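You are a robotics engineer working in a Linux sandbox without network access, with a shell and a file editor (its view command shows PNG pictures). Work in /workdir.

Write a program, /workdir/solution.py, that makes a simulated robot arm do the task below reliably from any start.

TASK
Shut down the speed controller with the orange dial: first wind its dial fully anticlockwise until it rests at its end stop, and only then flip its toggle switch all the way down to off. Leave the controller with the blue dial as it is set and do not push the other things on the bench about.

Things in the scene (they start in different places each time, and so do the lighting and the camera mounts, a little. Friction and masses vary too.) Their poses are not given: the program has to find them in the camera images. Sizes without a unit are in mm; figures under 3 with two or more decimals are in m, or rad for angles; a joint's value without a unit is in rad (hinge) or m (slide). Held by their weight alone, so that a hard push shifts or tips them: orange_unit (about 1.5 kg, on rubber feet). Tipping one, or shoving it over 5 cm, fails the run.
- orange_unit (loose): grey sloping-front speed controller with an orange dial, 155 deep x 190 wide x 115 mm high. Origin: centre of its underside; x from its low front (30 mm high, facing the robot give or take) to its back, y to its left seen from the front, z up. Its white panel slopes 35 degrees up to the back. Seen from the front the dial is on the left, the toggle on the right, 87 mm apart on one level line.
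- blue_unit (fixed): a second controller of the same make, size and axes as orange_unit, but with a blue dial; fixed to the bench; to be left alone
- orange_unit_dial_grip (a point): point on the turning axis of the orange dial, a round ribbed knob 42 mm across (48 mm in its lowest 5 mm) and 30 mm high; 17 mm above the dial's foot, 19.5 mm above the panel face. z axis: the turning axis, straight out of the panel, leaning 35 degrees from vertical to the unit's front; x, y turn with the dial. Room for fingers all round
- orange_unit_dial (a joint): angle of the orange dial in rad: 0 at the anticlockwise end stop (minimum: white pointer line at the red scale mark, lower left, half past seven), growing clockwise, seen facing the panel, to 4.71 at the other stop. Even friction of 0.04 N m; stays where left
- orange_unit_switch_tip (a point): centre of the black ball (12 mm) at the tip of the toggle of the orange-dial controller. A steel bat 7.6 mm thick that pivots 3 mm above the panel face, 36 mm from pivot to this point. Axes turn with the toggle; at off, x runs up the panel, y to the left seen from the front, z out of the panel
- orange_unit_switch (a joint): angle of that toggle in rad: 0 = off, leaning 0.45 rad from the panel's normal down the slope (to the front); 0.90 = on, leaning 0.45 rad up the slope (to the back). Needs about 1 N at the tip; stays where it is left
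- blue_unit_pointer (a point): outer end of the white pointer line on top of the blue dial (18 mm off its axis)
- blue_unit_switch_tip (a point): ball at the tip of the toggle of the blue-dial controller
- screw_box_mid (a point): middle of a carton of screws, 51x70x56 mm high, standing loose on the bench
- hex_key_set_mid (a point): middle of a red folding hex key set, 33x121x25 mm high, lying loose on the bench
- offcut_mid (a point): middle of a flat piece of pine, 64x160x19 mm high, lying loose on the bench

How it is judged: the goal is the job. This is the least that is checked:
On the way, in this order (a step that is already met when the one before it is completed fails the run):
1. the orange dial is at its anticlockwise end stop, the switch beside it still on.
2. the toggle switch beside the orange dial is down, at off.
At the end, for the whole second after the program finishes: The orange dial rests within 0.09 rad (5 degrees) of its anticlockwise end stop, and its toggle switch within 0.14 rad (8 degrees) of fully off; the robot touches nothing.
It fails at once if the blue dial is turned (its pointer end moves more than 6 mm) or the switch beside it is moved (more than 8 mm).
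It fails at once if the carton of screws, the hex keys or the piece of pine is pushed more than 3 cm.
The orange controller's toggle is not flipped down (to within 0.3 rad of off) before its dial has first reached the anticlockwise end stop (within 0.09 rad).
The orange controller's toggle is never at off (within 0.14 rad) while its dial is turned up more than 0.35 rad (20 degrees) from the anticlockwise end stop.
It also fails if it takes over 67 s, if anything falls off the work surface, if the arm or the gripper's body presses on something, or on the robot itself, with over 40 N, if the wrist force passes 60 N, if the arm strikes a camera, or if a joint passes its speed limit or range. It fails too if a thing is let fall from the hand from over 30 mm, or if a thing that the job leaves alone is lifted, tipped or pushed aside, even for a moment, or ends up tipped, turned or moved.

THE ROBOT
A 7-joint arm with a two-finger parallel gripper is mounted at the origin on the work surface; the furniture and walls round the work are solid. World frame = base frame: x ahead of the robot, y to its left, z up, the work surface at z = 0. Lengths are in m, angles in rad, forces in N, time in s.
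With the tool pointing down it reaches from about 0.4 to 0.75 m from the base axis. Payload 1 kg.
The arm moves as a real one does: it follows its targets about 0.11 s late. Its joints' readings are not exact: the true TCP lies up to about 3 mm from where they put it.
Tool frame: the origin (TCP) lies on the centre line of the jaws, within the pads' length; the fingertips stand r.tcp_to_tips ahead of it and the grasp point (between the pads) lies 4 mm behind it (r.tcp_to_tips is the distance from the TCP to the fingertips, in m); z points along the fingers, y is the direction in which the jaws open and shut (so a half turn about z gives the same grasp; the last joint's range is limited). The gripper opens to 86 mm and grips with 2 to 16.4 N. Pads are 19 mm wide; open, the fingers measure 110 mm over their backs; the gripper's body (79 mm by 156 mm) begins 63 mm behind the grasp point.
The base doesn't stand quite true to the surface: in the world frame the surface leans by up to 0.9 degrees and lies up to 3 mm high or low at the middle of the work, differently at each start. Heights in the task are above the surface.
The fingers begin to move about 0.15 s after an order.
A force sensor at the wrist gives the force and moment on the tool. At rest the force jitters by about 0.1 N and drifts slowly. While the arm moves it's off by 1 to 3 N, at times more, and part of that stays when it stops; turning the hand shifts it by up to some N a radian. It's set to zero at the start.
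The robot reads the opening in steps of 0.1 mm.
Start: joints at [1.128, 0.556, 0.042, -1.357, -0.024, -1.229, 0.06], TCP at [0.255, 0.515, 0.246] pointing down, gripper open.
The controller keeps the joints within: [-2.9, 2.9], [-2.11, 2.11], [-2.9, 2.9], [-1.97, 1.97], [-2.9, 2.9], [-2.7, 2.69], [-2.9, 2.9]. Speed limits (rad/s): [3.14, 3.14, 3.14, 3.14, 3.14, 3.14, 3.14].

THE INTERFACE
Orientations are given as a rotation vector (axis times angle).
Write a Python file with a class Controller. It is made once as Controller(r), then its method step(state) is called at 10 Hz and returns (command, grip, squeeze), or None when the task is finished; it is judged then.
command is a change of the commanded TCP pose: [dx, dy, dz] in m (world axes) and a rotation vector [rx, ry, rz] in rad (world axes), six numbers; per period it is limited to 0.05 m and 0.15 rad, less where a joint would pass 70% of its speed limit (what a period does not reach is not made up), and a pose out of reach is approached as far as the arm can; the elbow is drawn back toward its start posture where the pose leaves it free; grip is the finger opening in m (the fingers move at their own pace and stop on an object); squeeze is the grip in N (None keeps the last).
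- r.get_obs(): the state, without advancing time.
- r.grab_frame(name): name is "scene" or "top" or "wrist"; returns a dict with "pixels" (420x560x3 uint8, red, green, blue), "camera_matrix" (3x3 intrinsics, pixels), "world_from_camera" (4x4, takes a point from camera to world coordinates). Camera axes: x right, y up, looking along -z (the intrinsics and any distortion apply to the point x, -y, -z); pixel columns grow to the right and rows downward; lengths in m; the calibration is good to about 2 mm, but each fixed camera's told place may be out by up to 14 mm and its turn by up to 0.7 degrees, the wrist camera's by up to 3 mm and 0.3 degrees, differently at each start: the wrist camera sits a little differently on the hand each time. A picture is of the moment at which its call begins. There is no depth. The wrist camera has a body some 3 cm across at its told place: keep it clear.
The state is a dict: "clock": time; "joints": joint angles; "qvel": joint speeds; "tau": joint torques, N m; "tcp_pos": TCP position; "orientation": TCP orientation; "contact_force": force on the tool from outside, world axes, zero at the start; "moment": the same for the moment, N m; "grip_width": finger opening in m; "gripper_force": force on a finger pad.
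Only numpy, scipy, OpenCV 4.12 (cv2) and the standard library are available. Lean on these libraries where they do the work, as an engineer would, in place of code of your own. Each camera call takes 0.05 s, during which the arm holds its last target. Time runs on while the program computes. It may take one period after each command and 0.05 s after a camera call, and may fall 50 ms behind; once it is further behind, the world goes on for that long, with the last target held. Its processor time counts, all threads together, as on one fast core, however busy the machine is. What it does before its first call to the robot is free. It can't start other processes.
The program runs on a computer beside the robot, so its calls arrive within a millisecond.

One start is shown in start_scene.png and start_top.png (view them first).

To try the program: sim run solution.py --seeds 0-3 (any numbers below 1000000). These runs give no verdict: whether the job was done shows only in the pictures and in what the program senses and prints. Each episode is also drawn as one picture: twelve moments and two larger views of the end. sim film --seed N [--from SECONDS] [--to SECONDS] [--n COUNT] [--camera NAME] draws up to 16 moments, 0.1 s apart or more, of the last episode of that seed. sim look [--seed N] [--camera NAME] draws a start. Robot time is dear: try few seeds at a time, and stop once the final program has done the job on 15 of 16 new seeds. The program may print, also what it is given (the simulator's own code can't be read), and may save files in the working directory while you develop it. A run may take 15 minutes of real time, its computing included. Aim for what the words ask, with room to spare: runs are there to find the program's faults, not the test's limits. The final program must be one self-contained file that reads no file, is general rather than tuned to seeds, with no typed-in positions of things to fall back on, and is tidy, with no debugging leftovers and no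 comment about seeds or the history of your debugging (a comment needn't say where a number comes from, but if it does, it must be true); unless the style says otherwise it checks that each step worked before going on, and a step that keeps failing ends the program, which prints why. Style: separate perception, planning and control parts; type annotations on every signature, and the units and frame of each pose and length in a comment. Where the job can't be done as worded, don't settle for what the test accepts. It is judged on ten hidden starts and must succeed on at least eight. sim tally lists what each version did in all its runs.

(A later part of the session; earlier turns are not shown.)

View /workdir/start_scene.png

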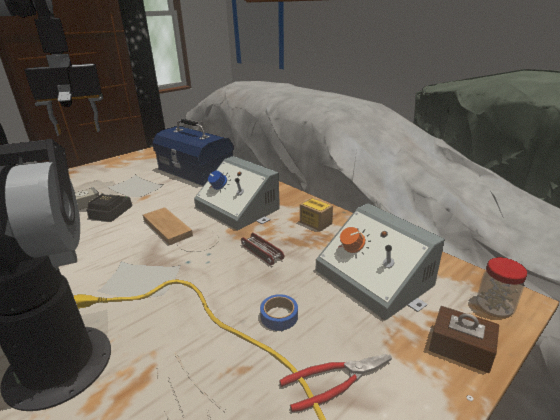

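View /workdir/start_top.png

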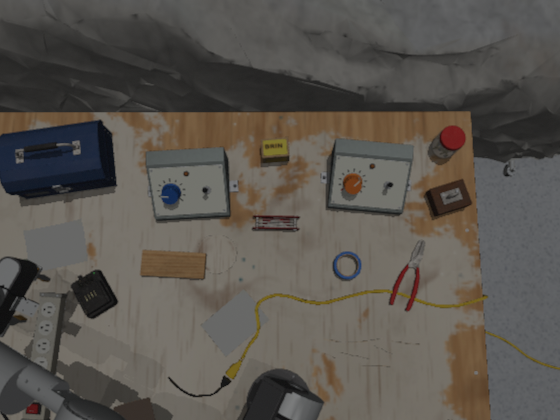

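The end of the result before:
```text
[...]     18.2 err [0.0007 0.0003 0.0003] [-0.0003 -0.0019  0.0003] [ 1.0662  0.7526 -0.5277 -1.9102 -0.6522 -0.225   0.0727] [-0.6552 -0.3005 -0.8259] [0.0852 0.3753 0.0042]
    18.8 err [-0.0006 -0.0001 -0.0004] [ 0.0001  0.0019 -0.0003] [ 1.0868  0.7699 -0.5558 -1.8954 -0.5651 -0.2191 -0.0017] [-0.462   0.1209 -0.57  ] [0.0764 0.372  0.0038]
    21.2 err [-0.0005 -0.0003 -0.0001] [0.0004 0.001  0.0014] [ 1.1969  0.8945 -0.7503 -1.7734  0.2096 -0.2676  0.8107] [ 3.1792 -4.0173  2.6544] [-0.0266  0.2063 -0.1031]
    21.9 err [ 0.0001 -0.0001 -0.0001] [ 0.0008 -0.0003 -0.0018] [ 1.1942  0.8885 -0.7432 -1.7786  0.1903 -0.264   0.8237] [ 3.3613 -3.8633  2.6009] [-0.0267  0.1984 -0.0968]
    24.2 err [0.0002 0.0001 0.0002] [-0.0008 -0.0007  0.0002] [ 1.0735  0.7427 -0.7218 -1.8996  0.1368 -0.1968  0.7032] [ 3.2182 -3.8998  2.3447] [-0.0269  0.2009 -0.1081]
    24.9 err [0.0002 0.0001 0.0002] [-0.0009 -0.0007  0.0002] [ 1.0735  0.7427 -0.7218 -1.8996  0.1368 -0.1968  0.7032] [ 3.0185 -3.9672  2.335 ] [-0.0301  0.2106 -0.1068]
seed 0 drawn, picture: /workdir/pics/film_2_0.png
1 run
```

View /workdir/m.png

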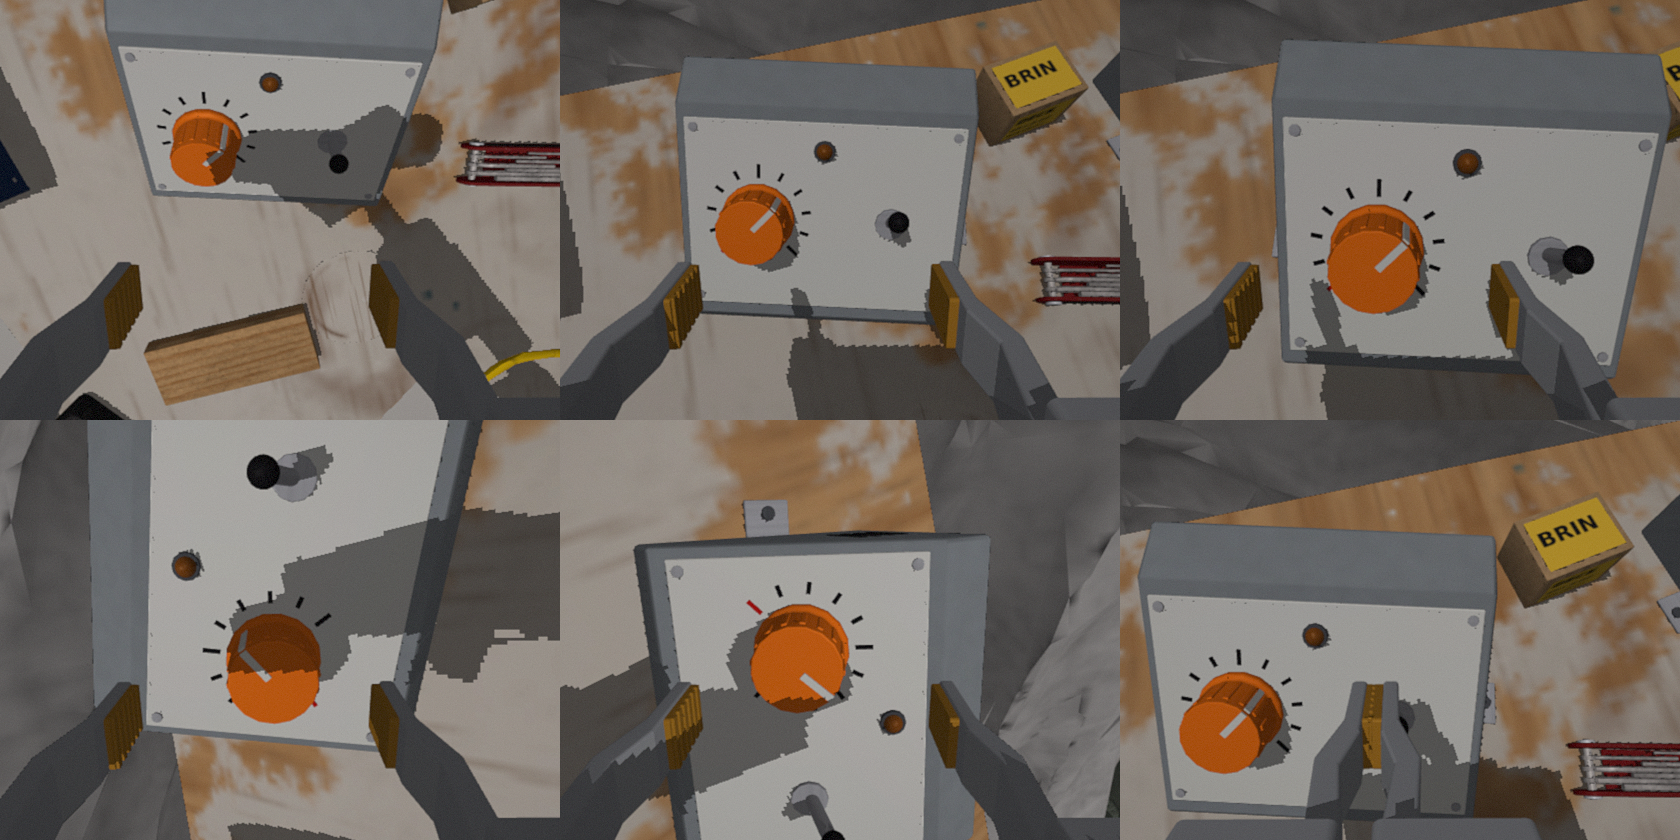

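```bash
cd /workdir; cat > dev/fit.py <<'E'
import pickle,numpy as np
from scipy.spatial.transform import Rotation as R
from scipy.optimize import least_squares
np.set_printoptions(precision=4,suppress=True)
l,f=pickle.load(open('data/probe2.pkl','rb'))
Q=np.array([s['joints'] for s in l]);P=np.array([s['tcp_pos'] for s in l]);O=R.from_rotvec([s['orientation'] for s in l])
import itertools
def fk(Q,sg,off):
    Rr=R.identity(len(Q));p=np.zeros((len(Q),3));Rs=[]
    for i,a in enumerate('zyzyzyz'):
        Rr=Rr*R.from_euler(a,sg[i]*Q[:,i]);Rs.append(Rr)
    return Rs
best=[]
for sg in itertools.product([1,-1],repeat=7):
    Rs=fk(Q,sg,0);E=Rs[-1].inv()*O;m=E.mean();best.append(((m.inv()*E).magnitude().mean(),sg,m.as_rotvec()))
best.sort(key=lambda x:x[0]);print(best[:3])
sg=best[0][1];Rs=fk(Q,sg,0)
cols=[np.tile([0,0,1.],(len(Q),1))];names=['d1']
for i,ax in [(0,0),(0,1),(1,2),(2,0),(2,1),(3,0),(3,2),(4,0),(4,1),(5,0),(5,2),(6,0),(6,1)]:
    cols.append(Rs[i].as_matrix()[:,:,ax]);names.append((i,ax))
A=np.stack(cols,-1).reshape(-1,len(cols));x=np.linalg.lstsq(A,P.ravel(),rcond=None)[0]
print(list(zip(names,x.round(4))),np.abs(A@x-P.ravel()).max())
for s in l[70:125:2]: print(round(s['clock'],1),s['tcp_pos'],s['joints'],s['contact_force'],s['moment'])
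E
python3 dev/fit.py
```

View /workdir/pics/film_2_0.png

```text
[(np.float64(4.1237417847689504e-16), (1, 1, 1, -1, 1, -1, 1), array([-0.    ,  0.    ,  3.1416])), (np.float64(0.26764930680528454), (-1, 1, -1, -1, 1, -1, 1), array([-0.191 , -0.0824,  1.6457])), (np.float64(0.34870895678713454), (1, -1, -1, 1, 1, 1, 1), array([ 0.1314, -0.082 , -2.3829]))]
[('d1', np.float64(0.2822)), ((0, 0), np.float64(0.0)), ((0, 1), np.float64(0.0943)), ((1, 2), np.float64(0.4531)), ((2, 0), np.float64(-0.0)), ((2, 1), np.float64(-0.0725)), ((3, 0), np.float64(0.0)), ((3, 2), np.float64(0.3519)), ((4, 0), np.float64(-0.0)), ((4, 1), np.float64(-0.0459)), ((5, 0), np.float64(0.0)), ((5, 2), np.float64(0.3012)), ((6, 0), np.float64(0.0)), ((6, 1), np.float64(0.0))] 1.5543122344752192e-15
7.2 [0.4829 0.2162 0.1923] [ 1.2246  0.6599 -0.702  -1.9408 -0.2663 -0.2954  1.1823] [ 2.9517 -3.7471  2.5855] [-0.0124  0.205  -0.1005]
7.4 [0.4841 0.2177 0.1922] [ 1.225   0.6631 -0.7029 -1.9372 -0.261  -0.2939  1.1785] [ 2.915  -4.0344  2.9387] [-0.034  0.212 -0.105]
7.6 [0.4884 0.22   0.1891] [ 1.22    0.6783 -0.7023 -1.9286 -0.2541 -0.2861  1.1768] [ 3.1264 -4.0548  2.5855] [-0.044   0.1903 -0.1093]
7.8 [0.4944 0.2257 0.1793] [ 1.2039  0.7041 -0.6879 -1.915  -0.245  -0.2732  1.1765] [ 3.1442 -3.5045  2.6825] [-0.0176  0.2135 -0.1   ]
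8.0 [0.502  0.2316 0.1681] [ 1.1859  0.7351 -0.6735 -1.8975 -0.2348 -0.2591  1.1765] [ 2.5261 -4.2252  2.6039] [-0.024   0.2051 -0.1075]
8.2 [0.5099 0.238  0.1568] [ 1.1696  0.767  -0.6606 -1.8779 -0.2241 -0.2461  1.1765] [ 2.5304 -3.8156  2.7103] [-0.0339  0.2012 -0.1026]
8.4 [0.5169 0.2438 0.1468] [ 1.1566  0.7954 -0.6503 -1.8591 -0.2137 -0.236   1.1765] [ 2.9461 -4.1779  2.9849] [-0.0243  0.207  -0.1077]
8.6 [0.5219 0.2479 0.1397] [ 1.148   0.816  -0.6438 -1.8445 -0.2043 -0.2296  1.1765] [ 3.215  -4.2985  2.1898] [-0.0247  0.2062 -0.1078]
8.8 [0.5239 0.2496 0.1369] [ 1.1452  0.8247 -0.6423 -1.838  -0.1965 -0.2276  1.1722] [ 3.2001 -4.0332  2.4723] [-0.0238  0.2048 -0.1095]
9.0 [0.5239 0.25   0.1365] [ 1.1453  0.8257 -0.6424 -1.8367 -0.1898 -0.2276  1.166 ] [ 2.9571 -4.2132  2.6693] [-0.0333  0.2012 -0.1104]
9.2 [0.5238 0.2503 0.1359] [ 1.1453  0.8267 -0.6423 -1.8358 -0.1838 -0.2275  1.1602] [ 3.0394 -4.2527  2.5305] [-0.0347  0.2033 -0.104 ]
9.4 [0.5239 0.249  0.1359] [ 1.1454  0.828  -0.6448 -1.8359 -0.1781 -0.2276  1.1549] [ 2.6624 -4.0842  2.7879] [-0.0256  0.2106 -0.1041]
9.6 [0.5239 0.2484 0.1365] [ 1.1477  0.8288 -0.6486 -1.8358 -0.1728 -0.2276  1.15  ] [ 3.1362 -4.1593  2.6813] [-0.0256  0.2193 -0.1032]
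9.8 [0.5234 0.2481 0.1366] [ 1.1499  0.8298 -0.6511 -1.8358 -0.1665 -0.2287  1.146 ] [ 3.1439 -4.1149  2.7365] [-0.0261  0.194  -0.1011]
10.1 [0.5227 0.2471 0.1362] [ 1.1531  0.8334 -0.657  -1.8335 -0.1425 -0.231   1.1661] [ 2.8839 -3.7109  2.2886] [-0.0287  0.2119 -0.1069]
10.2 [0.5229 0.2477 0.1363] [ 1.1603  0.8419 -0.67   -1.8239 -0.0888 -0.2353  1.2294] [ 2.2591 -4.5181  2.6481] [-0.0489  0.2089 -0.1261]
10.4 [0.5228 0.2477 0.1362] [ 1.17    0.8541 -0.6889 -1.8116 -0.0124 -0.2424  1.326 ] [ 2.6734 -4.8974  2.2117] [-0.0642  0.2082 -0.139 ]
10.7 [0.5226 0.2478 0.136 ] [ 1.1812  0.8694 -0.7128 -1.7967  0.0797 -0.2524  1.4452] [ 3.0167 -6.8998  3.0528] [-0.0896  0.2134 -0.162 ]
10.8 [0.5224 0.2479 0.1357] [ 1.1927  0.8865 -0.7398 -1.7809  0.1776 -0.2647  1.5781] [ 1.6708 -7.7537  1.8847] [-0.0976  0.239  -0.1783]
11.1 [0.5222 0.248  0.1355] [ 1.2034  0.9039 -0.7673 -1.7659  0.2716 -0.2783  1.7155] [ 2.3847 -7.699   2.1298] [-0.1313  0.2629 -0.2026]
11.2 [0.522  0.2481 0.1352] [ 1.2124  0.9198 -0.7925 -1.7532  0.3525 -0.2915  1.8476] [ 0.7647 -8.1087  1.8519] [-0.1353  0.2928 -0.2187]
11.4 [0.5219 0.2483 0.1351] [ 1.2189  0.9322 -0.8122 -1.7441  0.4124 -0.3023  1.9633] [ 0.2049 -9.0649  0.5491] [-0.1445  0.3125 -0.227 ]
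11.7 [0.5218 0.2484 0.1349] [ 1.2225  0.9392 -0.8231 -1.7392  0.4448 -0.3084  2.0499] [-0.0735 -8.8725  1.571 ] [-0.1446  0.3235 -0.2299]
11.8 [0.5219 0.2483 0.135 ] [ 1.2228  0.94   -0.8247 -1.7386  0.4488 -0.309   2.0959] [-0.4456 -9.0473  0.983 ] [-0.145   0.3339 -0.2316]
12.1 [0.5238 0.2476 0.1367] [ 1.2227  0.9399 -0.8242 -1.7387  0.4288 -0.305   2.1152] [-0.3242 -9.141   0.8585] [-0.1678  0.3204 -0.2477]
12.2 [0.5231 0.2503 0.1362] [ 1.2216  0.9337 -0.8138 -1.7412  0.4101 -0.3004  2.1308] [-0.4426 -8.223   0.8484] [-0.1346  0.3491 -0.2181]
12.4 [0.5225 0.2472 0.1362] [ 1.2149  0.925  -0.8056 -1.749   0.3944 -0.2958  2.1445] [-0.8402 -8.7381  1.063 ] [-0.152   0.3445 -0.2324]
12.7 [0.5224 0.2468 0.136 ] [ 1.2121  0.9209 -0.7996 -1.7522  0.3795 -0.2927  2.1575] [-0.3113 -8.652   0.9312] [-0.1391  0.3396 -0.2305]
```

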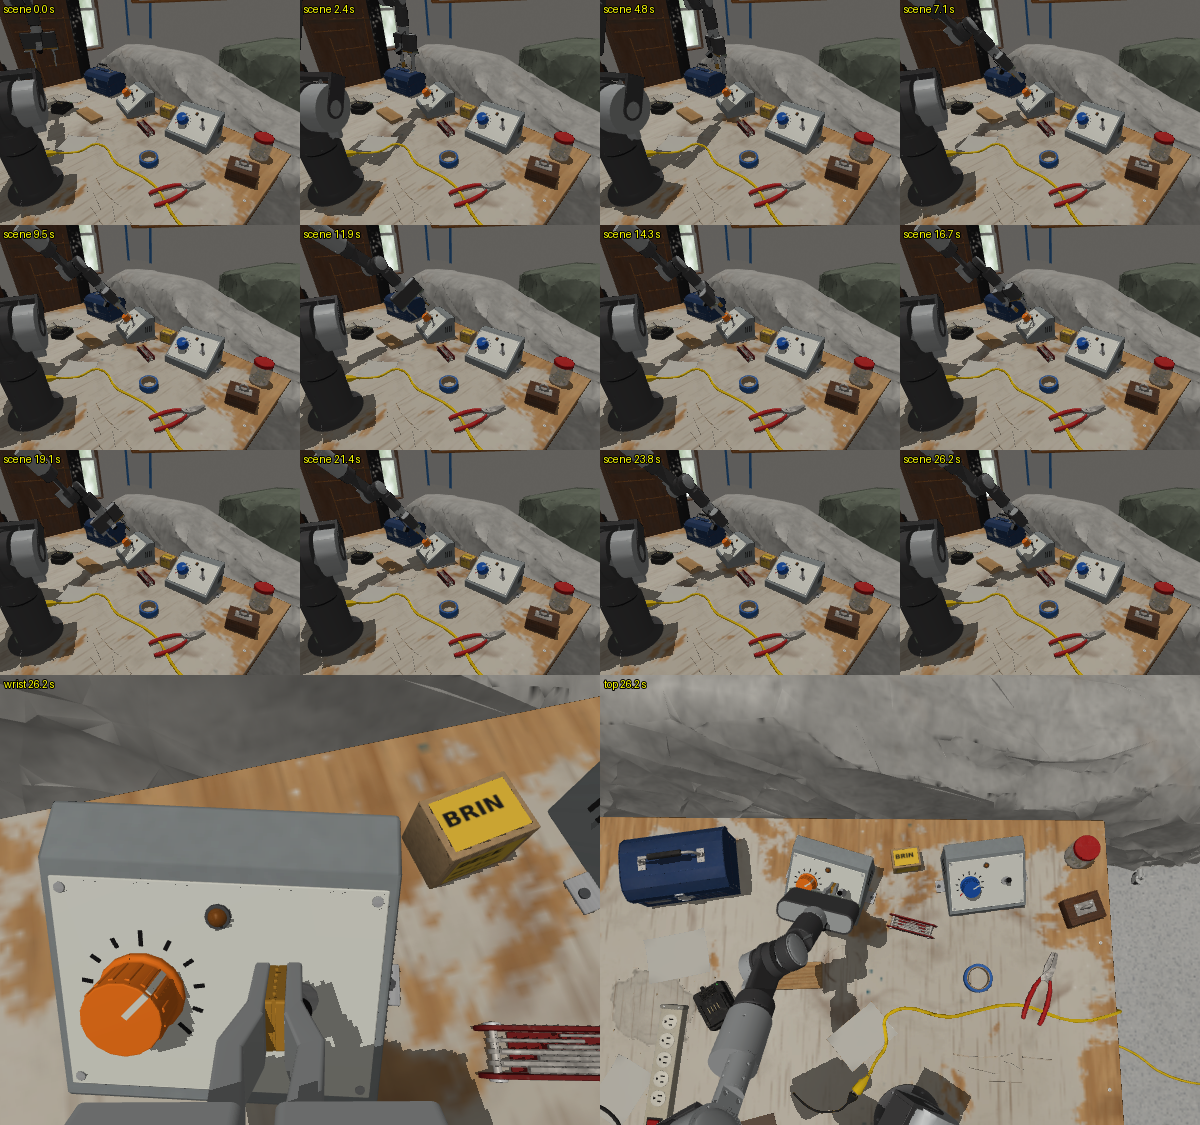

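```bash
cd /workdir; rm data/start_*; cat > dev/dump.py <<'E'
import numpy as np, pickle, glob
class Controller:
    def __init__(s,r): s.r=r
    def step(s,st):
        fr={c:s.r.grab_frame(c) for c in ('top','scene')}
        pickle.dump(fr,open('data/start_%d.pkl'%int(abs(fr['top']['world_from_camera'][0,3])*1e6),'wb')); return None
E
sim run dev/dump.py --seeds 0-11 | grep -c ran; ls -tr data; python3 -c "
import pickle,numpy as np
np.set_printoptions(precision=4,suppress=True,linewidth=200)
l,f=pickle.load(open('data/probe2.pkl','rb'))
for s in l[0:72]: print(round(s['clock'],2),s['tcp_pos'],s['joints'])
print(f[2][1]['camera_matrix'])
"
```

```text
12
probe2.pkl
start_278712.pkl
start_255064.pkl
start_285231.pkl
start_257815.pkl
start_284068.pkl
start_249386.pkl
start_268230.pkl
start_257942.pkl
start_254965.pkl
start_265741.pkl
start_276504.pkl
start_237579.pkl
0.0 [0.254  0.5158 0.2462] [ 1.1276  0.5559  0.0436 -1.3571 -0.0216 -1.2293  0.0603]
0.2 [0.2539 0.5159 0.2463] [ 1.1277  0.5558  0.0437 -1.3571 -0.0216 -1.2293  0.0603]
0.3 [0.254  0.5159 0.2467] [ 1.1276  0.5551  0.0436 -1.3571 -0.0216 -1.2293  0.0614]
0.4 [0.2559 0.5155 0.2479] [ 1.1265  0.553   0.0406 -1.3572 -0.0208 -1.2267  0.0664]
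0.5 [0.2617 0.5096 0.2481] [ 1.1196  0.5493  0.0311 -1.3643 -0.0172 -1.2233  0.0743]
0.6 [0.2672 0.5021 0.2469] [ 1.1113  0.5455  0.021  -1.3756 -0.0116 -1.2183  0.0848]
0.7 [0.2738 0.494  0.2463] [ 1.1015  0.5405  0.0096 -1.3871 -0.0053 -1.2125  0.0975]
0.8 [0.2818 0.4844 0.2458] [ 1.0894  0.5352 -0.0036 -1.3992  0.0017 -1.2063  0.1124]
0.9 [0.2905 0.474  0.2453] [ 1.0757  0.5297 -0.0179 -1.4116  0.0094 -1.1998  0.129 ]
1.0 [0.3001 0.4625 0.2448] [ 1.0601  0.5244 -0.0332 -1.424   0.0174 -1.1932  0.1471]
1.1 [0.3105 0.4502 0.2443] [ 1.0426  0.5196 -0.0492 -1.4358  0.0258 -1.1868  0.1665]
1.2 [0.3216 0.4371 0.2438] [ 1.0231  0.5154 -0.0656 -1.4467  0.0343 -1.1807  0.1869]
1.3 [0.3332 0.4233 0.2433] [ 1.0018  0.5121 -0.0822 -1.4563  0.0428 -1.1752  0.2082]
1.4 [0.3453 0.409  0.2427] [ 0.9786  0.5098 -0.0986 -1.4644  0.0513 -1.1703  0.23  ]
1.5 [0.3577 0.3942 0.2422] [ 0.9537  0.5088 -0.1147 -1.4706  0.0597 -1.1661  0.2524]
1.6 [0.3704 0.3792 0.2416] [ 0.9273  0.5088 -0.13   -1.4748  0.0678 -1.1628  0.2752]
1.7 [0.3832 0.3641 0.2419] [ 0.8995  0.5087 -0.1446 -1.4768  0.0756 -1.1605  0.2982]
1.8 [0.3961 0.349  0.2427] [ 0.8707  0.5087 -0.1581 -1.4769  0.083  -1.159   0.3213]
1.9 [0.4083 0.3334 0.2427] [ 0.8413  0.5104 -0.1707 -1.4765  0.0899 -1.1586  0.3446]
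2.0 [0.4191 0.3174 0.2394] [ 0.8111  0.5178 -0.1813 -1.4768  0.0968 -1.159   0.3679]
2.1 [0.4315 0.3034 0.2384] [ 0.781   0.5247 -0.1906 -1.4704  0.1027 -1.1587  0.3911]
2.2 [0.4441 0.2901 0.2381] [ 0.7511  0.5321 -0.1985 -1.4609  0.1078 -1.1598  0.414 ]
2.3 [0.4555 0.2773 0.2376] [ 0.7221  0.5404 -0.2047 -1.4502  0.1124 -1.1635  0.4366]
2.4 [0.4662 0.2652 0.2371] [ 0.6941  0.5486 -0.2093 -1.4391  0.1161 -1.1672  0.4586]
2.5 [0.476  0.2539 0.2366] [ 0.6675  0.5564 -0.2124 -1.4281  0.1189 -1.171   0.4797]
2.6 [0.4848 0.2436 0.2362] [ 0.6429  0.5636 -0.2139 -1.4176  0.1209 -1.1747  0.4997]
2.7 [0.4926 0.2345 0.2359] [ 0.6205  0.5699 -0.214  -1.4078  0.1218 -1.1783  0.5182]
2.8 [0.4994 0.226  0.2358] [ 0.6006  0.5753 -0.214  -1.3992  0.1219 -1.1815  0.5348]
2.9 [0.505  0.2185 0.2359] [ 0.5835  0.5793 -0.214  -1.3922  0.1219 -1.1841  0.5492]
3.0 [0.509  0.2135 0.2358] [ 0.5691  0.5817 -0.2106 -1.3873  0.1216 -1.186   0.561 ]
3.1 [0.5109 0.2122 0.2353] [ 0.5597  0.5826 -0.2024 -1.385   0.1182 -1.1869  0.5698]
3.2 [0.512  0.2114 0.235 ] [ 0.553   0.5824 -0.1944 -1.3848  0.1128 -1.1871  0.5757]
3.3 [0.5124 0.2118 0.2342] [ 0.5485  0.5825 -0.1861 -1.3849  0.1078 -1.1871  0.5798]
3.4 [0.5129 0.2124 0.2337] [ 0.5445  0.5825 -0.1782 -1.3848  0.1028 -1.1871  0.5833]
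3.5 [0.5133 0.2124 0.2337] [ 0.5401  0.581  -0.1709 -1.3857  0.0981 -1.1869  0.5866]
3.6 [0.5128 0.212  0.2346] [ 0.5362  0.5764 -0.1644 -1.3895  0.0938 -1.1856  0.5896]
3.7 [0.5114 0.2115 0.2354] [ 0.5328  0.5699 -0.1584 -1.3967  0.0908 -1.183   0.5919]
3.8 [0.5102 0.2112 0.2366] [ 0.5298  0.5634 -0.1528 -1.4028  0.088  -1.1804  0.5942]
3.9 [0.5101 0.2112 0.2368] [ 0.5262  0.5605 -0.1468 -1.4057  0.0845 -1.1788  0.5968]
4.0 [0.5099 0.2111 0.2366] [ 0.5227  0.5591 -0.1408 -1.4078  0.081  -1.1781  0.5995]
4.1 [0.5099 0.2111 0.2366] [ 0.5193  0.5575 -0.1352 -1.4095  0.0776 -1.1775  0.6021]
4.25 [0.5101 0.211  0.2365] [ 0.5159  0.5555 -0.1294 -1.4119  0.0735 -1.1755  0.6054]
4.35 [0.5101 0.2108 0.236 ] [ 0.5161  0.5526 -0.127  -1.4183  0.069  -1.1677  0.6096]
4.45 [0.5104 0.2087 0.2352] [ 0.5179  0.5467 -0.1275 -1.4325  0.0604 -1.1498  0.6172]
4.55 [0.5088 0.2117 0.2334] [ 0.5298  0.5382 -0.1273 -1.4539  0.0503 -1.1214  0.6282]
4.65 [0.5069 0.2143 0.2314] [ 0.5488  0.5281 -0.1331 -1.4815  0.0372 -1.0841  0.6433]
4.75 [0.5059 0.2135 0.2295] [ 0.5703  0.5169 -0.1462 -1.5144  0.0192 -1.039   0.6628]
4.85 [0.5041 0.2145 0.227 ] [ 0.5985  0.5057 -0.1613 -1.5513 -0.0011 -0.9871  0.6872]
4.95 [0.5024 0.2148 0.2243] [ 0.6312  0.4953 -0.1807 -1.5913 -0.0257 -0.9301  0.7172]
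5.05 [0.5005 0.2154 0.2213] [ 0.669   0.4867 -0.2042 -1.6331 -0.0541 -0.8692  0.7533]
5.15 [0.4985 0.2159 0.2182] [ 0.7119  0.4809 -0.2322 -1.6757 -0.0864 -0.8058  0.7956]
5.25 [0.4965 0.2165 0.215 ] [ 0.7597  0.4788 -0.2655 -1.7178 -0.1221 -0.7412  0.8437]
5.35 [0.4944 0.2172 0.2127] [ 0.8123  0.4791 -0.3044 -1.7587 -0.1597 -0.6769  0.8968]
5.45 [0.4932 0.2182 0.2128] [ 0.8693  0.4811 -0.3501 -1.7957 -0.1985 -0.6134  0.9534]
5.55 [0.491  0.2187 0.2094] [ 0.9284  0.4944 -0.3998 -1.8305 -0.2349 -0.553   1.0109]
5.65 [0.4892 0.2196 0.2063] [ 0.9884  0.5135 -0.4532 -1.8605 -0.2671 -0.4954  1.0661]
5.75 [0.4875 0.2202 0.2032] [ 1.0464  0.5375 -0.5077 -1.886  -0.2915 -0.4427  1.1152]
5.85 [0.4859 0.2209 0.2004] [ 1.0997  0.5645 -0.5599 -1.9065 -0.3061 -0.3959  1.1548]
5.95 [0.4846 0.2215 0.198 ] [ 1.1454  0.5917 -0.6063 -1.9219 -0.3104 -0.3566  1.1824]
6.05 [0.4839 0.2219 0.1964] [ 1.1809  0.6158 -0.6434 -1.9324 -0.3105 -0.3267  1.1978]
6.15 [0.4836 0.2218 0.1953] [ 1.2047  0.6343 -0.67   -1.9382 -0.3019 -0.3068  1.2035]
6.25 [0.4836 0.2199 0.1943] [ 1.2151  0.6458 -0.685  -1.9408 -0.2938 -0.2984  1.2038]
6.35 [0.484  0.2188 0.194 ] [ 1.218   0.6503 -0.6907 -1.9409 -0.2891 -0.2959  1.2038]
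6.45 [0.4839 0.218  0.1937] [ 1.2191  0.6525 -0.6933 -1.941  -0.2853 -0.2956  1.2006]
6.55 [0.4839 0.2176 0.1934] [ 1.2201  0.6541 -0.6951 -1.9409 -0.2821 -0.2953  1.1974]
6.65 [0.4837 0.2173 0.1932] [ 1.221   0.6554 -0.6965 -1.9409 -0.2791 -0.2953  1.1946]
6.75 [0.4835 0.217  0.1929] [ 1.222   0.6568 -0.6979 -1.9409 -0.2765 -0.2953  1.1918]
6.85 [0.4834 0.2168 0.1926] [ 1.2228  0.658  -0.6992 -1.9409 -0.274  -0.2953  1.1893]
6.95 [0.4832 0.2166 0.1925] [ 1.2235  0.6588 -0.7002 -1.9408 -0.2714 -0.2953  1.1868]
7.05 [0.4831 0.2163 0.1924] [ 1.224   0.6593 -0.7011 -1.9409 -0.2688 -0.2954  1.1845]
7.15 [0.4829 0.2162 0.1923] [ 1.2246  0.6599 -0.702  -1.9408 -0.2663 -0.2954  1.1823]
7.3 [0.4832 0.2164 0.1924] [ 1.2249  0.6607 -0.7029 -1.9397 -0.2635 -0.2954  1.1799]
[[422.279    0.     275.9935]
 [  0.     422.279  199.1862]
 [  0.       0.       1.    ]]
```

```bash
cd /workdir; i=0; for f in $(ls -tr data/start_*); do mv $f data/s$i.pkl; i=$((i+1)); done
cat > dev/kin.py <<'E'
import numpy as np
from scipy.spatial.transform import Rotation as R
SG=[1,1,1,-1,1,-1,1];AX='zyzyzyz'
OFF=[(0,.0943,.2822),(0,0,.4531),(0,-.0725,0),(0,0,.3519),(0,-.0459,0),(0,0,.3012),(0,0,0)]
LIM=np.array([2.9,2.11,2.9,1.97,2.9,2.69,2.9])
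Q0=np.array([1.128,0.556,0.042,-1.357,-0.024,-1.229,0.06])
def rot(a,t):
    c,s=np.cos(t),np.sin(t)
    return np.array([[c,-s,0],[s,c,0],[0,0,1]]) if a=='z' else np.array([[c,0,s],[0,1,0],[-s,0,c]])
def fk(q):
    M=np.eye(3);p=np.zeros(3);ax=[];org=[]
    for i in range(7):
        ax.append(SG[i]*M[:,2 if AX[i]=='z' else 1]);org.append(p)
        M=M@rot(AX[i],SG[i]*q[i]);p=p+M@OFF[i]
    ax=np.array(ax);org=np.array(org)
    J=np.vstack([np.cross(ax,p-org).T,ax.T])
    return p,M@rot('z',np.pi),J,org
def ik(q,p,M,k=0.02,it=6):
    q=q.copy();J=fk(q)[2];q+=k*(np.eye(7)-np.linalg.pinv(J)@J)@(Q0-q)
    for i in range(it):
        a,B,J,_=fk(q);e=np.r_[p-a,R.from_matrix(M@B.T).as_rotvec()]
        q=np.clip(q+J.T@np.linalg.solve(J@J.T+1e-4*np.eye(6),e),-LIM,LIM)
    return q
E
cat > dev/iksim.py <<'E'
import sys;sys.path.insert(0,'dev')
from kin import *
import pickle
np.set_printoptions(precision=3,suppress=True,linewidth=200)
l,f=pickle.load(open('data/probe2.pkl','rb'))
for k in (0.01,0.015,0.02,0.03,0.05):
    q=Q0.copy();E=[]
    for s in l:
        q=ik(q,s['tcp_pos'],R.from_rotvec(s['orientation']).as_matrix(),k);E.append(q-s['joints'])
    print(k,np.abs(E).max(0),np.abs(E).mean(0))
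E
python3 dev/iksim.py
cat > dev/top0.py <<'E'
import pickle,cv2,numpy as np
out=[]
for i in range(12):
    f=pickle.load(open(f'data/s{i}.pkl','rb'))['top'];im=f['pixels'];h=cv2.cvtColor(im,cv2.COLOR_RGB2HSV)
    m=((h[...,0]>=6)&(h[...,0]<=17)&(h[...,1]>190)&(h[...,2]>50)).astype(np.uint8)
    n,lab,st,c=cv2.connectedComponentsWithStats(cv2.morphologyEx(m,cv2.MORPH_CLOSE,np.ones((3,3))))
    o=np.argsort(-st[1:,4])[:3]+1
    K=f['camera_matrix'];T=f['world_from_camera'];u=c[o[0]]
    d=T[:3,:3]@[(u[0]-K[0,2])/K[0,0],-(u[1]-K[1,2])/K[1,1],-1];p=T[:3,3]+d*(.09-T[2,3])/d[2]
    print(i,st[o,4],p.round(3),np.median(h[lab==o[0]],0))
    x,y=u.astype(int);out.append(cv2.resize(im[y-60:y+50,x-45:x+85,::-1],None,fx=3,fy=3,interpolation=cv2.INTER_CUBIC))
cv2.imwrite('m.png',np.vstack([np.hstack(out[i:i+4]) for i in (0,4,8)]))
E
python3 dev/top0.py
```

View /workdir/m.png

```text
0.01 [0.143 0.122 0.228 0.09  0.564 0.12  0.504] [0.044 0.051 0.092 0.042 0.243 0.028 0.212]
0.015 [0.143 0.133 0.227 0.097 0.603 0.132 0.538] [0.048 0.056 0.1   0.046 0.269 0.032 0.236]
0.02 [0.142 0.14  0.226 0.1   0.626 0.14  0.558] [0.049 0.06  0.105 0.048 0.286 0.035 0.25 ]
0.03 [0.142 0.147 0.226 0.103 0.647 0.147 0.577] [0.052 0.064 0.111 0.051 0.304 0.038 0.266]
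0.05 [0.141 0.148 0.228 0.105 0.657 0.149 0.586] [0.053 0.067 0.117 0.054 0.32  0.04  0.28 ]
0 [233] [0.556 0.245 0.09 ] [ 12. 199. 130.]
1 [246] [ 0.485 -0.185  0.09 ] [ 11. 199. 127.]
2 [244] [ 0.486 -0.164  0.09 ] [ 12. 201. 118.]
3 [231] [0.525 0.249 0.09 ] [ 11. 200. 136.]
4 [232] [0.557 0.258 0.09 ] [ 13. 200. 115.]
5 [226] [ 0.487 -0.169  0.09 ] [ 12. 200. 114.]
Traceback (most recent call last):
  File "/workdir/dev/top0.py", line 8, in <module>
    K=f['camera_matrix'];T=f['world_from_camera'];u=c[o[0]]
                                                      ~^^^
IndexError: index 0 is out of bounds for axis 0 with size 0
```

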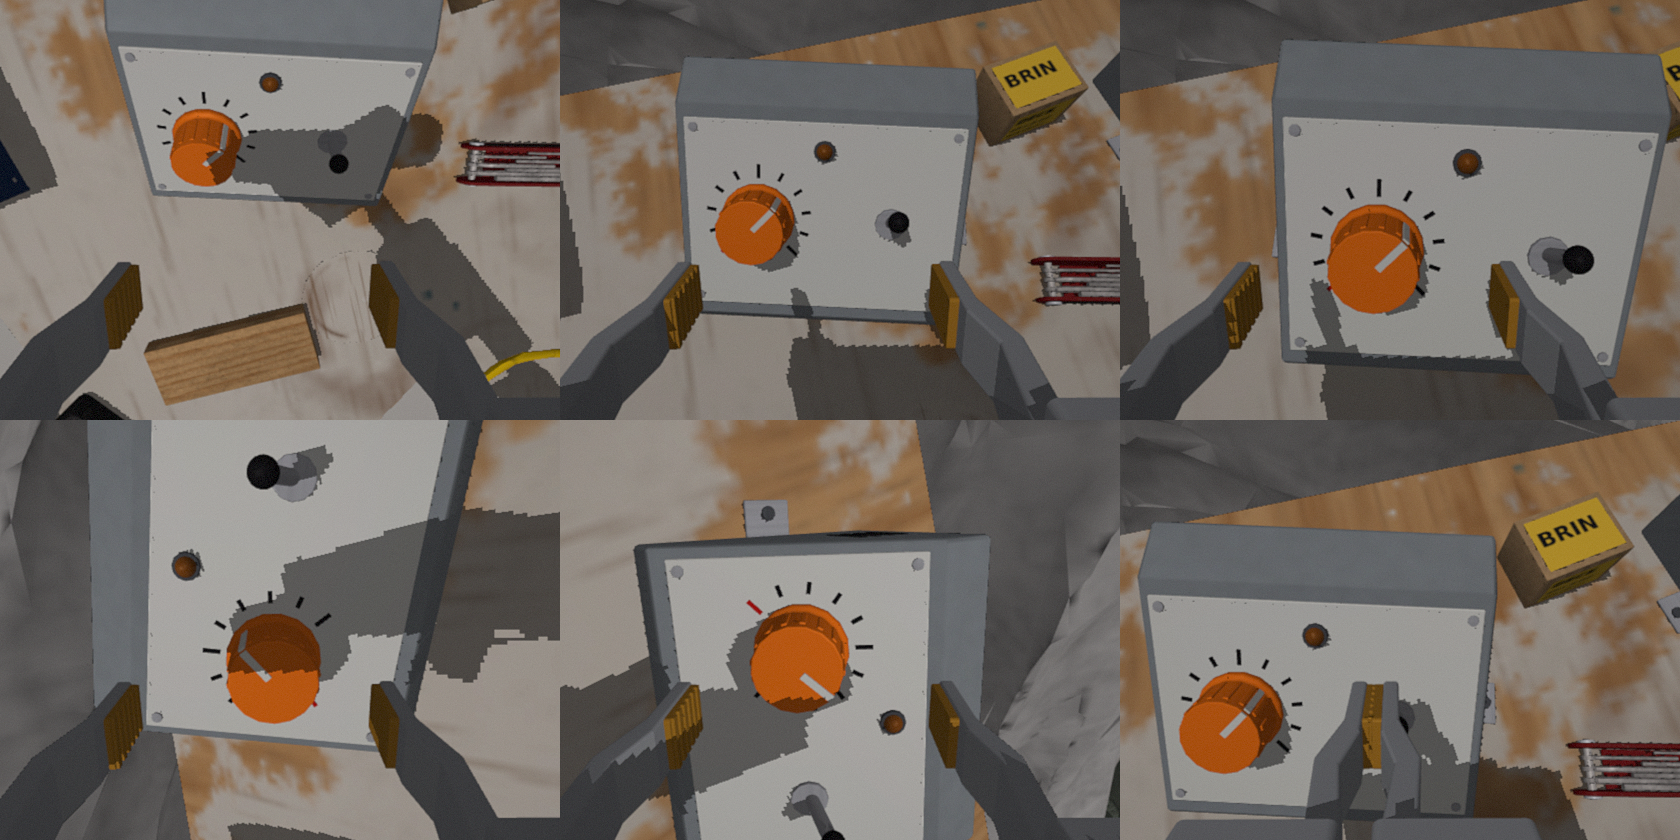

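```bash
cd /workdir; sed -i 's/h\[...,1\]>190/h[...,1]>165/' dev/top0.py; python3 dev/top0.py
```

View /workdir/m.png

```text
0 [298   3   3] [0.556 0.243 0.09 ] [ 12. 198. 129.]
1 [292   3   2] [ 0.486 -0.184  0.09 ] [ 11. 199. 127.]
2 [305   6   4] [ 0.486 -0.163  0.09 ] [ 12. 200. 118.]
3 [286   4   3] [0.526 0.249 0.09 ] [ 11. 199. 135.]
4 [280   6   5] [0.558 0.257 0.09 ] [ 13. 200. 115.]
5 [260   4   4] [ 0.486 -0.17   0.09 ] [ 12. 199. 114.]
6 [157   1   1] [0.522 0.242 0.09 ] [ 12. 168. 112.]
7 [272   6   2] [ 0.515 -0.141  0.09 ] [ 12. 200. 120.]
8 [269   9   4] [0.502 0.268 0.09 ] [ 14. 198. 116.]
9 [257   5   5] [ 0.545 -0.142  0.09 ] [ 11. 200. 119.]
10 [227   3   3] [0.568 0.244 0.09 ] [ 10. 176. 123.]
11 [291   6   5] [0.485 0.256 0.09 ] [ 12. 198. 112.]
```

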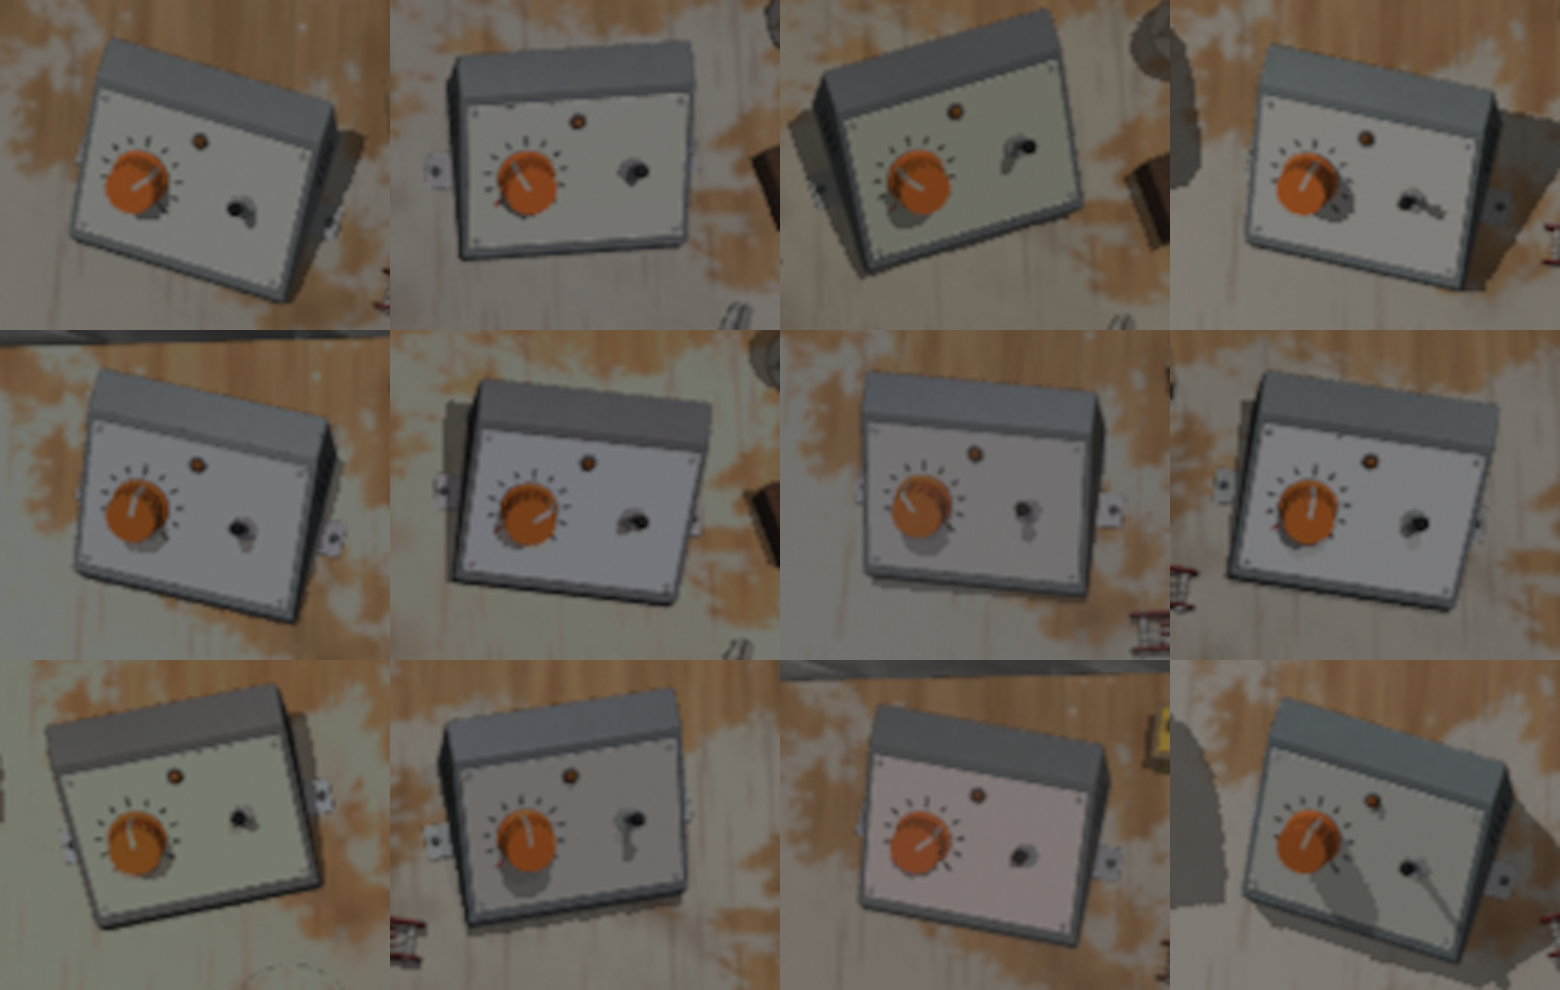

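```bash
cd /workdir; cat > dev/null.py <<'E'
import sys;sys.path.insert(0,'dev')
from kin import *
import pickle
from scipy.optimize import minimize
np.set_printoptions(precision=3,suppress=True,linewidth=200)
l,f=pickle.load(open('data/probe2.pkl','rb'))
Q=np.array([s['joints'] for s in l])
print(fk(Q[50])[0]-l[50]['tcp_pos'])
for i in range(2,len(Q)-4,4):
    q=(Q[i]+Q[i+2])/2;J=fk(q)[2];U,S,V=np.linalg.svd(J);n=V[-1];n*=np.sign(n[2]) 
    dq=(Q[i+2]-Q[i])/2
    print(i,'n.dq %.4f n.(Q0-q) %.3f'%(n@dq,n@(Q0-q)),n,dq,S[-1].round(3))
def ori(yaw,t,sp=0): return (R.from_euler('z',yaw,degrees=True)*R.from_euler('y',-np.radians(t))*R.from_euler('x',np.pi)*R.from_euler('z',sp)).as_matrix()
rng=np.random.default_rng(0)
for p,yaw in [((.486,-.17,.09),-5),((.48,-.14,.09),-15),((.486,-.163,.09),15),((.485,.256,.09),-15),((.48,.24,.09),15)]:
    M=ori(yaw,35);res=[]
    for t in range(12):
        q0=Q0+rng.normal(size=7)*.8;q0[0]-=.7
        def c(q):
            a,B,_,_=fk(q);return np.r_[a-p,R.from_matrix(M@B.T).as_rotvec()]
        r=minimize(lambda q:-q[3],q0,constraints={'type':'eq','fun':c},bounds=[(-2.9,2.9),(0,2.1),(-2.9,2.9),(-2.6,0),(-2.9,2.9),(-2.7,2.7),(-9,9)],method='SLSQP')
        if r.success: res.append(tuple(r.x.round(2)))
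    print(p,yaw);[print('   ',np.array(x)) for x in sorted(set(res),key=lambda x:-x[3])[:4]]
E
python3 dev/null.py
```

```text
[-0.  0. -0.]
2 n.dq -0.0003 n.(Q0-q) -0.001 [-0.432 -0.155  0.709 -0.201 -0.39   0.032  0.306] [-0.004 -0.003 -0.006 -0.004  0.002  0.003  0.006] 0.192
6 n.dq 0.0014 n.(Q0-q) -0.004 [-0.437 -0.163  0.706 -0.197 -0.386  0.035  0.307] [-0.013 -0.005 -0.014 -0.012  0.007  0.006  0.016] 0.197
10 n.dq 0.0035 n.(Q0-q) -0.014 [-0.441 -0.176  0.702 -0.192 -0.384  0.041  0.31 ] [-0.02  -0.004 -0.016 -0.01   0.009  0.006  0.021] 0.203
14 n.dq 0.0062 n.(Q0-q) -0.034 [-0.437 -0.188  0.697 -0.188 -0.389  0.048  0.314] [-0.027 -0.    -0.015 -0.003  0.008  0.003  0.023] 0.207
18 n.dq 0.0088 n.(Q0-q) -0.064 [-0.426 -0.199  0.692 -0.184 -0.401  0.055  0.32 ] [-0.03   0.007 -0.01   0.003  0.006 -0.     0.023] 0.208
22 n.dq 0.0102 n.(Q0-q) -0.095 [-0.407 -0.205  0.687 -0.183 -0.42   0.062  0.325] [-0.027  0.008 -0.004  0.011  0.003 -0.004  0.022] 0.205
26 n.dq 0.0097 n.(Q0-q) -0.130 [-0.393 -0.206  0.686 -0.184 -0.433  0.065  0.327] [-0.018  0.005  0.     0.008  0.    -0.003  0.016] 0.201
30 n.dq 0.0117 n.(Q0-q) -0.173 [-0.392 -0.202  0.687 -0.186 -0.435  0.064  0.326] [-0.006 -0.     0.008  0.    -0.005 -0.     0.005] 0.2
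34 n.dq 0.0104 n.(Q0-q) -0.220 [-0.4   -0.196  0.689 -0.188 -0.428  0.059  0.324] [-0.004 -0.006  0.006 -0.005 -0.004  0.002  0.003] 0.2
38 n.dq 0.0084 n.(Q0-q) -0.263 [-0.41  -0.191  0.692 -0.189 -0.418  0.055  0.321] [-0.003 -0.002  0.006 -0.002 -0.003  0.001  0.003] 0.201
42 n.dq 0.0098 n.(Q0-q) -0.304 [-0.418 -0.187  0.689 -0.19  -0.415  0.049  0.323] [ 0.007 -0.007 -0.    -0.018 -0.009  0.023  0.009] 0.203
46 n.dq 0.0054 n.(Q0-q) -0.350 [-0.428 -0.189  0.665 -0.185 -0.431  0.032  0.344] [ 0.03  -0.011 -0.017 -0.038 -0.022  0.054  0.027] 0.211
50 n.dq 0.0039 n.(Q0-q) -0.407 [-0.408 -0.195  0.6   -0.174 -0.493  0.002  0.403] [ 0.05  -0.001 -0.036 -0.041 -0.037  0.064  0.051] 0.211
54 n.dq -0.0005 n.(Q0-q) -0.542 [-0.312 -0.195  0.457 -0.149 -0.61  -0.022  0.51 ] [ 0.059  0.022 -0.054 -0.028 -0.028  0.055  0.052] 0.187
58 n.dq -0.0138 n.(Q0-q) -0.729 [-0.183 -0.166  0.283 -0.121 -0.694 -0.009  0.602] [ 0.03   0.021 -0.032 -0.008  0.004  0.025  0.011] 0.184
62 n.dq -0.0054 n.(Q0-q) -0.761 [-0.147 -0.153  0.238 -0.115 -0.706  0.003  0.621] [ 0.001  0.002 -0.002 -0.     0.003  0.    -0.003] 0.19
66 n.dq -0.0039 n.(Q0-q) -0.748 [-0.144 -0.153  0.235 -0.115 -0.707  0.005  0.623] [ 0.001  0.001 -0.001  0.     0.003  0.    -0.002] 0.191
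70 n.dq -0.0036 n.(Q0-q) -0.739 [-0.142 -0.152  0.234 -0.115 -0.707  0.008  0.624] [ 0.     0.002 -0.     0.002  0.003  0.001 -0.002] 0.193
74 n.dq -0.0032 n.(Q0-q) -0.750 [-0.132 -0.144  0.219 -0.114 -0.711  0.015  0.629] [-0.008  0.013  0.007  0.007  0.005  0.006 -0.   ] 0.196
78 n.dq -0.0046 n.(Q0-q) -0.777 [-0.116 -0.127  0.195 -0.114 -0.716  0.028  0.637] [-0.008  0.016  0.006  0.01   0.005  0.007 -0.   ] 0.201
82 n.dq -0.0042 n.(Q0-q) -0.790 [-0.104 -0.114  0.178 -0.113 -0.719  0.038  0.642] [-0.004  0.01   0.003  0.007  0.005  0.003 -0.   ] 0.205
86 n.dq -0.0045 n.(Q0-q) -0.782 [-0.1   -0.111  0.173 -0.113 -0.72   0.042  0.644] [ 0.     0.    -0.     0.001  0.003 -0.    -0.003] 0.208
90 n.dq -0.0040 n.(Q0-q) -0.767 [-0.099 -0.111  0.173 -0.114 -0.72   0.044  0.644] [ 0.     0.001 -0.001 -0.     0.003 -0.    -0.003] 0.209
94 n.dq -0.0040 n.(Q0-q) -0.753 [-0.098 -0.111  0.173 -0.114 -0.72   0.045  0.644] [ 0.001  0.    -0.001  0.     0.003 -0.001 -0.002] 0.21
98 n.dq -0.0016 n.(Q0-q) -0.744 [-0.095 -0.113  0.177 -0.115 -0.719  0.052  0.644] [ 0.004  0.004 -0.006  0.005  0.027 -0.002  0.032] 0.216
102 n.dq 0.0003 n.(Q0-q) -0.748 [-0.089 -0.12   0.191 -0.116 -0.716  0.073  0.64 ] [ 0.006  0.008 -0.012  0.007  0.046 -0.005  0.06 ] 0.226
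106 n.dq 0.0038 n.(Q0-q) -0.747 [-0.084 -0.134  0.215 -0.115 -0.712  0.102  0.631] [ 0.005  0.009 -0.014  0.007  0.047 -0.007  0.069] 0.219
110 n.dq 0.0098 n.(Q0-q) -0.752 [-0.08  -0.15   0.241 -0.111 -0.708  0.13   0.619] [ 0.003  0.006 -0.01   0.005  0.03  -0.005  0.058] 0.206
114 n.dq 0.0123 n.(Q0-q) -0.785 [-0.079 -0.158  0.252 -0.109 -0.706  0.143  0.612] [ 0.     0.    -0.001  0.     0.002 -0.     0.023] 0.2
118 n.dq 0.0137 n.(Q0-q) -0.846 [-0.079 -0.155  0.246 -0.11  -0.707  0.137  0.615] [-0.001 -0.003  0.005 -0.001 -0.009  0.002  0.008] 0.203
122 n.dq 0.0108 n.(Q0-q) -0.905 [-0.08  -0.15   0.24  -0.111 -0.708  0.13   0.619] [-0.001 -0.002  0.003 -0.002 -0.007  0.002  0.006] 0.205
126 n.dq 0.0090 n.(Q0-q) -0.954 [-0.081 -0.145  0.233 -0.112 -0.709  0.123  0.623] [-0.002 -0.003  0.005 -0.002 -0.015  0.003 -0.007] 0.208
130 n.dq 0.0051 n.(Q0-q) -1.001 [-0.083 -0.134  0.215 -0.114 -0.712  0.103  0.632] [-0.005 -0.007  0.012 -0.006 -0.041  0.006 -0.046] 0.218
134 n.dq 0.0010 n.(Q0-q) -1.024 [-0.089 -0.12   0.191 -0.116 -0.716  0.074  0.641] [-0.006 -0.008  0.013 -0.008 -0.051  0.005 -0.064] 0.226
138 n.dq -0.0022 n.(Q0-q) -1.015 [-0.097 -0.111  0.174 -0.114 -0.719  0.047  0.644] [-0.006 -0.007  0.011 -0.007 -0.046  0.003 -0.061] 0.212
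142 n.dq -0.0085 n.(Q0-q) -0.977 [-0.106 -0.109  0.169 -0.111 -0.722  0.028  0.644] [-0.003 -0.003  0.005 -0.003 -0.021  0.001 -0.039] 0.195
146 n.dq -0.0091 n.(Q0-q) -0.936 [-0.108 -0.108  0.168 -0.111 -0.722  0.025  0.643] [-0.    -0.    -0.     0.     0.006 -0.    -0.008] 0.192
150 n.dq -0.0095 n.(Q0-q) -0.900 [-0.107 -0.109  0.17  -0.112 -0.722  0.028  0.643] [ 0.003  0.004 -0.004  0.004  0.006 -0.001 -0.005] 0.196
154 n.dq -0.0077 n.(Q0-q) -0.869 [-0.104 -0.11   0.171 -0.112 -0.721  0.031  0.643] [ 0.001  0.001 -0.001  0.001  0.005 -0.    -0.005] 0.199
158 n.dq -0.0092 n.(Q0-q) -0.829 [-0.105 -0.111  0.171 -0.112 -0.722  0.028  0.643] [-0.001 -0.     0.002 -0.    -0.02   0.    -0.038] 0.197
162 n.dq -0.0133 n.(Q0-q) -0.762 [-0.116 -0.112  0.172 -0.109 -0.724  0.01   0.639] [-0.006 -0.006  0.009 -0.006 -0.037  0.001 -0.068] 0.181
166 n.dq -0.0197 n.(Q0-q) -0.656 [-0.135 -0.115  0.182 -0.105 -0.724 -0.017  0.632] [-0.007 -0.006  0.009 -0.006 -0.036  0.    -0.079] 0.158
170 n.dq -0.0238 n.(Q0-q) -0.525 [-0.155 -0.121  0.2   -0.102 -0.723 -0.042  0.622] [-0.005 -0.004  0.006 -0.003 -0.02  -0.001 -0.067] 0.14
174 n.dq -0.0206 n.(Q0-q) -0.417 [-0.163 -0.124  0.209 -0.102 -0.721 -0.05   0.617] [ 0.    -0.     0.     0.     0.004 -0.    -0.028] 0.135
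178 n.dq -0.0210 n.(Q0-q) -0.351 [-0.156 -0.12   0.202 -0.104 -0.722 -0.039  0.622] [ 0.004 -0.    -0.005 -0.     0.015  0.    -0.013] 0.142
182 n.dq -0.0200 n.(Q0-q) -0.292 [-0.143 -0.116  0.188 -0.104 -0.723 -0.024  0.629] [ 0.003  0.004 -0.004  0.003  0.014  0.001 -0.012] 0.151
186 n.dq -0.0175 n.(Q0-q) -0.234 [-0.132 -0.113  0.179 -0.106 -0.724 -0.011  0.634] [ 0.004  0.003 -0.005  0.003  0.022  0.     0.001] 0.161
190 n.dq -0.0133 n.(Q0-q) -0.204 [-0.114 -0.109  0.169 -0.109 -0.723  0.014  0.641] [ 0.008  0.007 -0.011  0.007  0.048 -0.     0.04 ] 0.183
194 n.dq -0.0048 n.(Q0-q) -0.197 [-0.098 -0.11   0.172 -0.114 -0.72   0.045  0.644] [ 0.007  0.008 -0.013  0.009  0.055 -0.004  0.061] 0.21
198 n.dq 0.0003 n.(Q0-q) -0.204 [-0.088 -0.119  0.189 -0.116 -0.716  0.073  0.641] [ 0.006  0.008 -0.012  0.008  0.047 -0.005  0.06 ] 0.226
202 n.dq 0.0031 n.(Q0-q) -0.211 [-0.084 -0.129  0.207 -0.115 -0.713  0.094  0.635] [ 0.003  0.004 -0.007  0.004  0.024 -0.003  0.036] 0.222
206 n.dq 0.0030 n.(Q0-q) -0.225 [-0.083 -0.132  0.212 -0.115 -0.712  0.1    0.632] [ 0.    -0.     0.     0.    -0.    -0.     0.004] 0.219
210 n.dq 0.0040 n.(Q0-q) -0.242 [-0.083 -0.132  0.211 -0.115 -0.713  0.098  0.633] [-0.    -0.     0.001 -0.    -0.004  0.001  0.002] 0.22
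214 n.dq 0.0039 n.(Q0-q) -0.260 [-0.084 -0.13   0.209 -0.115 -0.713  0.096  0.634] [-0.001 -0.001  0.001 -0.001 -0.003  0.001  0.002] 0.221
218 n.dq 0.0032 n.(Q0-q) -0.279 [-0.083 -0.127  0.204 -0.115 -0.713  0.094  0.637] [-0.004 -0.006  0.001 -0.005 -0.003  0.003 -0.002] 0.221
222 n.dq 0.0002 n.(Q0-q) -0.297 [-0.081 -0.12   0.193 -0.114 -0.712  0.092  0.643] [-0.007 -0.01   0.001 -0.009 -0.003  0.005 -0.008] 0.22
226 n.dq -0.0007 n.(Q0-q) -0.310 [-0.079 -0.112  0.181 -0.113 -0.711  0.09   0.649] [-0.009 -0.011  0.001 -0.009 -0.003  0.005 -0.01 ] 0.216
230 n.dq -0.0013 n.(Q0-q) -0.316 [-0.078 -0.106  0.172 -0.112 -0.71   0.088  0.654] [-0.007 -0.008  0.001 -0.006 -0.002  0.003 -0.008] 0.209
234 n.dq -0.0006 n.(Q0-q) -0.316 [-0.077 -0.103  0.168 -0.112 -0.71   0.087  0.657] [-0.002 -0.002  0.    -0.001 -0.     0.001 -0.002] 0.205
238 n.dq 0.0000 n.(Q0-q) -0.316 [-0.077 -0.103  0.167 -0.111 -0.71   0.087  0.657] [-0.  0.  0. -0. -0. -0. -0.] 0.205
(0.486, -0.17, 0.09) -5
    [ 0.21  1.46 -1.49 -1.97  2.11 -1.52 -1.72]
    [-1.01  0.48  0.78 -2.33  0.81  0.22 -1.16]
    [-1.18  0.58  0.74 -2.45 -2.9  -0.31  2.35]
    [-1.29  2.1   2.67 -2.59 -1.66 -2.29 -5.46]
(0.48, -0.14, 0.09) -15
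    [ 0.39  1.28 -1.34 -2.03  2.06 -1.16 -1.57]
    [-0.86  0.52  0.49 -2.47 -2.9  -0.41  2.65]
(0.486, -0.163, 0.09) 15
    [ 0.08  1.33 -1.34 -1.88  1.95 -1.57 -2.09]
    [ 0.08  1.3  -1.31 -1.88  1.93 -1.54 -2.1 ]
    [ 0.1   1.48 -1.37 -2.13 -1.08  1.76  0.85]
    [-1.44  0.68  1.11 -2.26  2.03  0.17 -2.92]
(0.485, 0.256, 0.09) -15
    [ 1.38  1.5  -1.44 -1.71  1.56 -0.82 -0.08]
    [ 0.94  0.73 -0.44 -1.85  2.43  0.29 -1.56]
    [ 1.13  0.82 -0.56 -2.03 -1.19 -0.13  2.22]
    [ 1.07  0.79 -0.49 -2.04 -1.34 -0.18  2.34]
(0.48, 0.24, 0.09) 15
    [ 1.22  1.32 -1.34 -1.91  1.99 -0.95 -1.17]
    [ 0.66  0.59 -0.11 -2.09  0.84  0.17 -0.54]
    [ 1.25  1.38 -1.26 -2.15 -0.91  1.03  1.71]
    [ 0.37  0.56  0.01 -2.26 -2.9  -0.29  3.  ]
```

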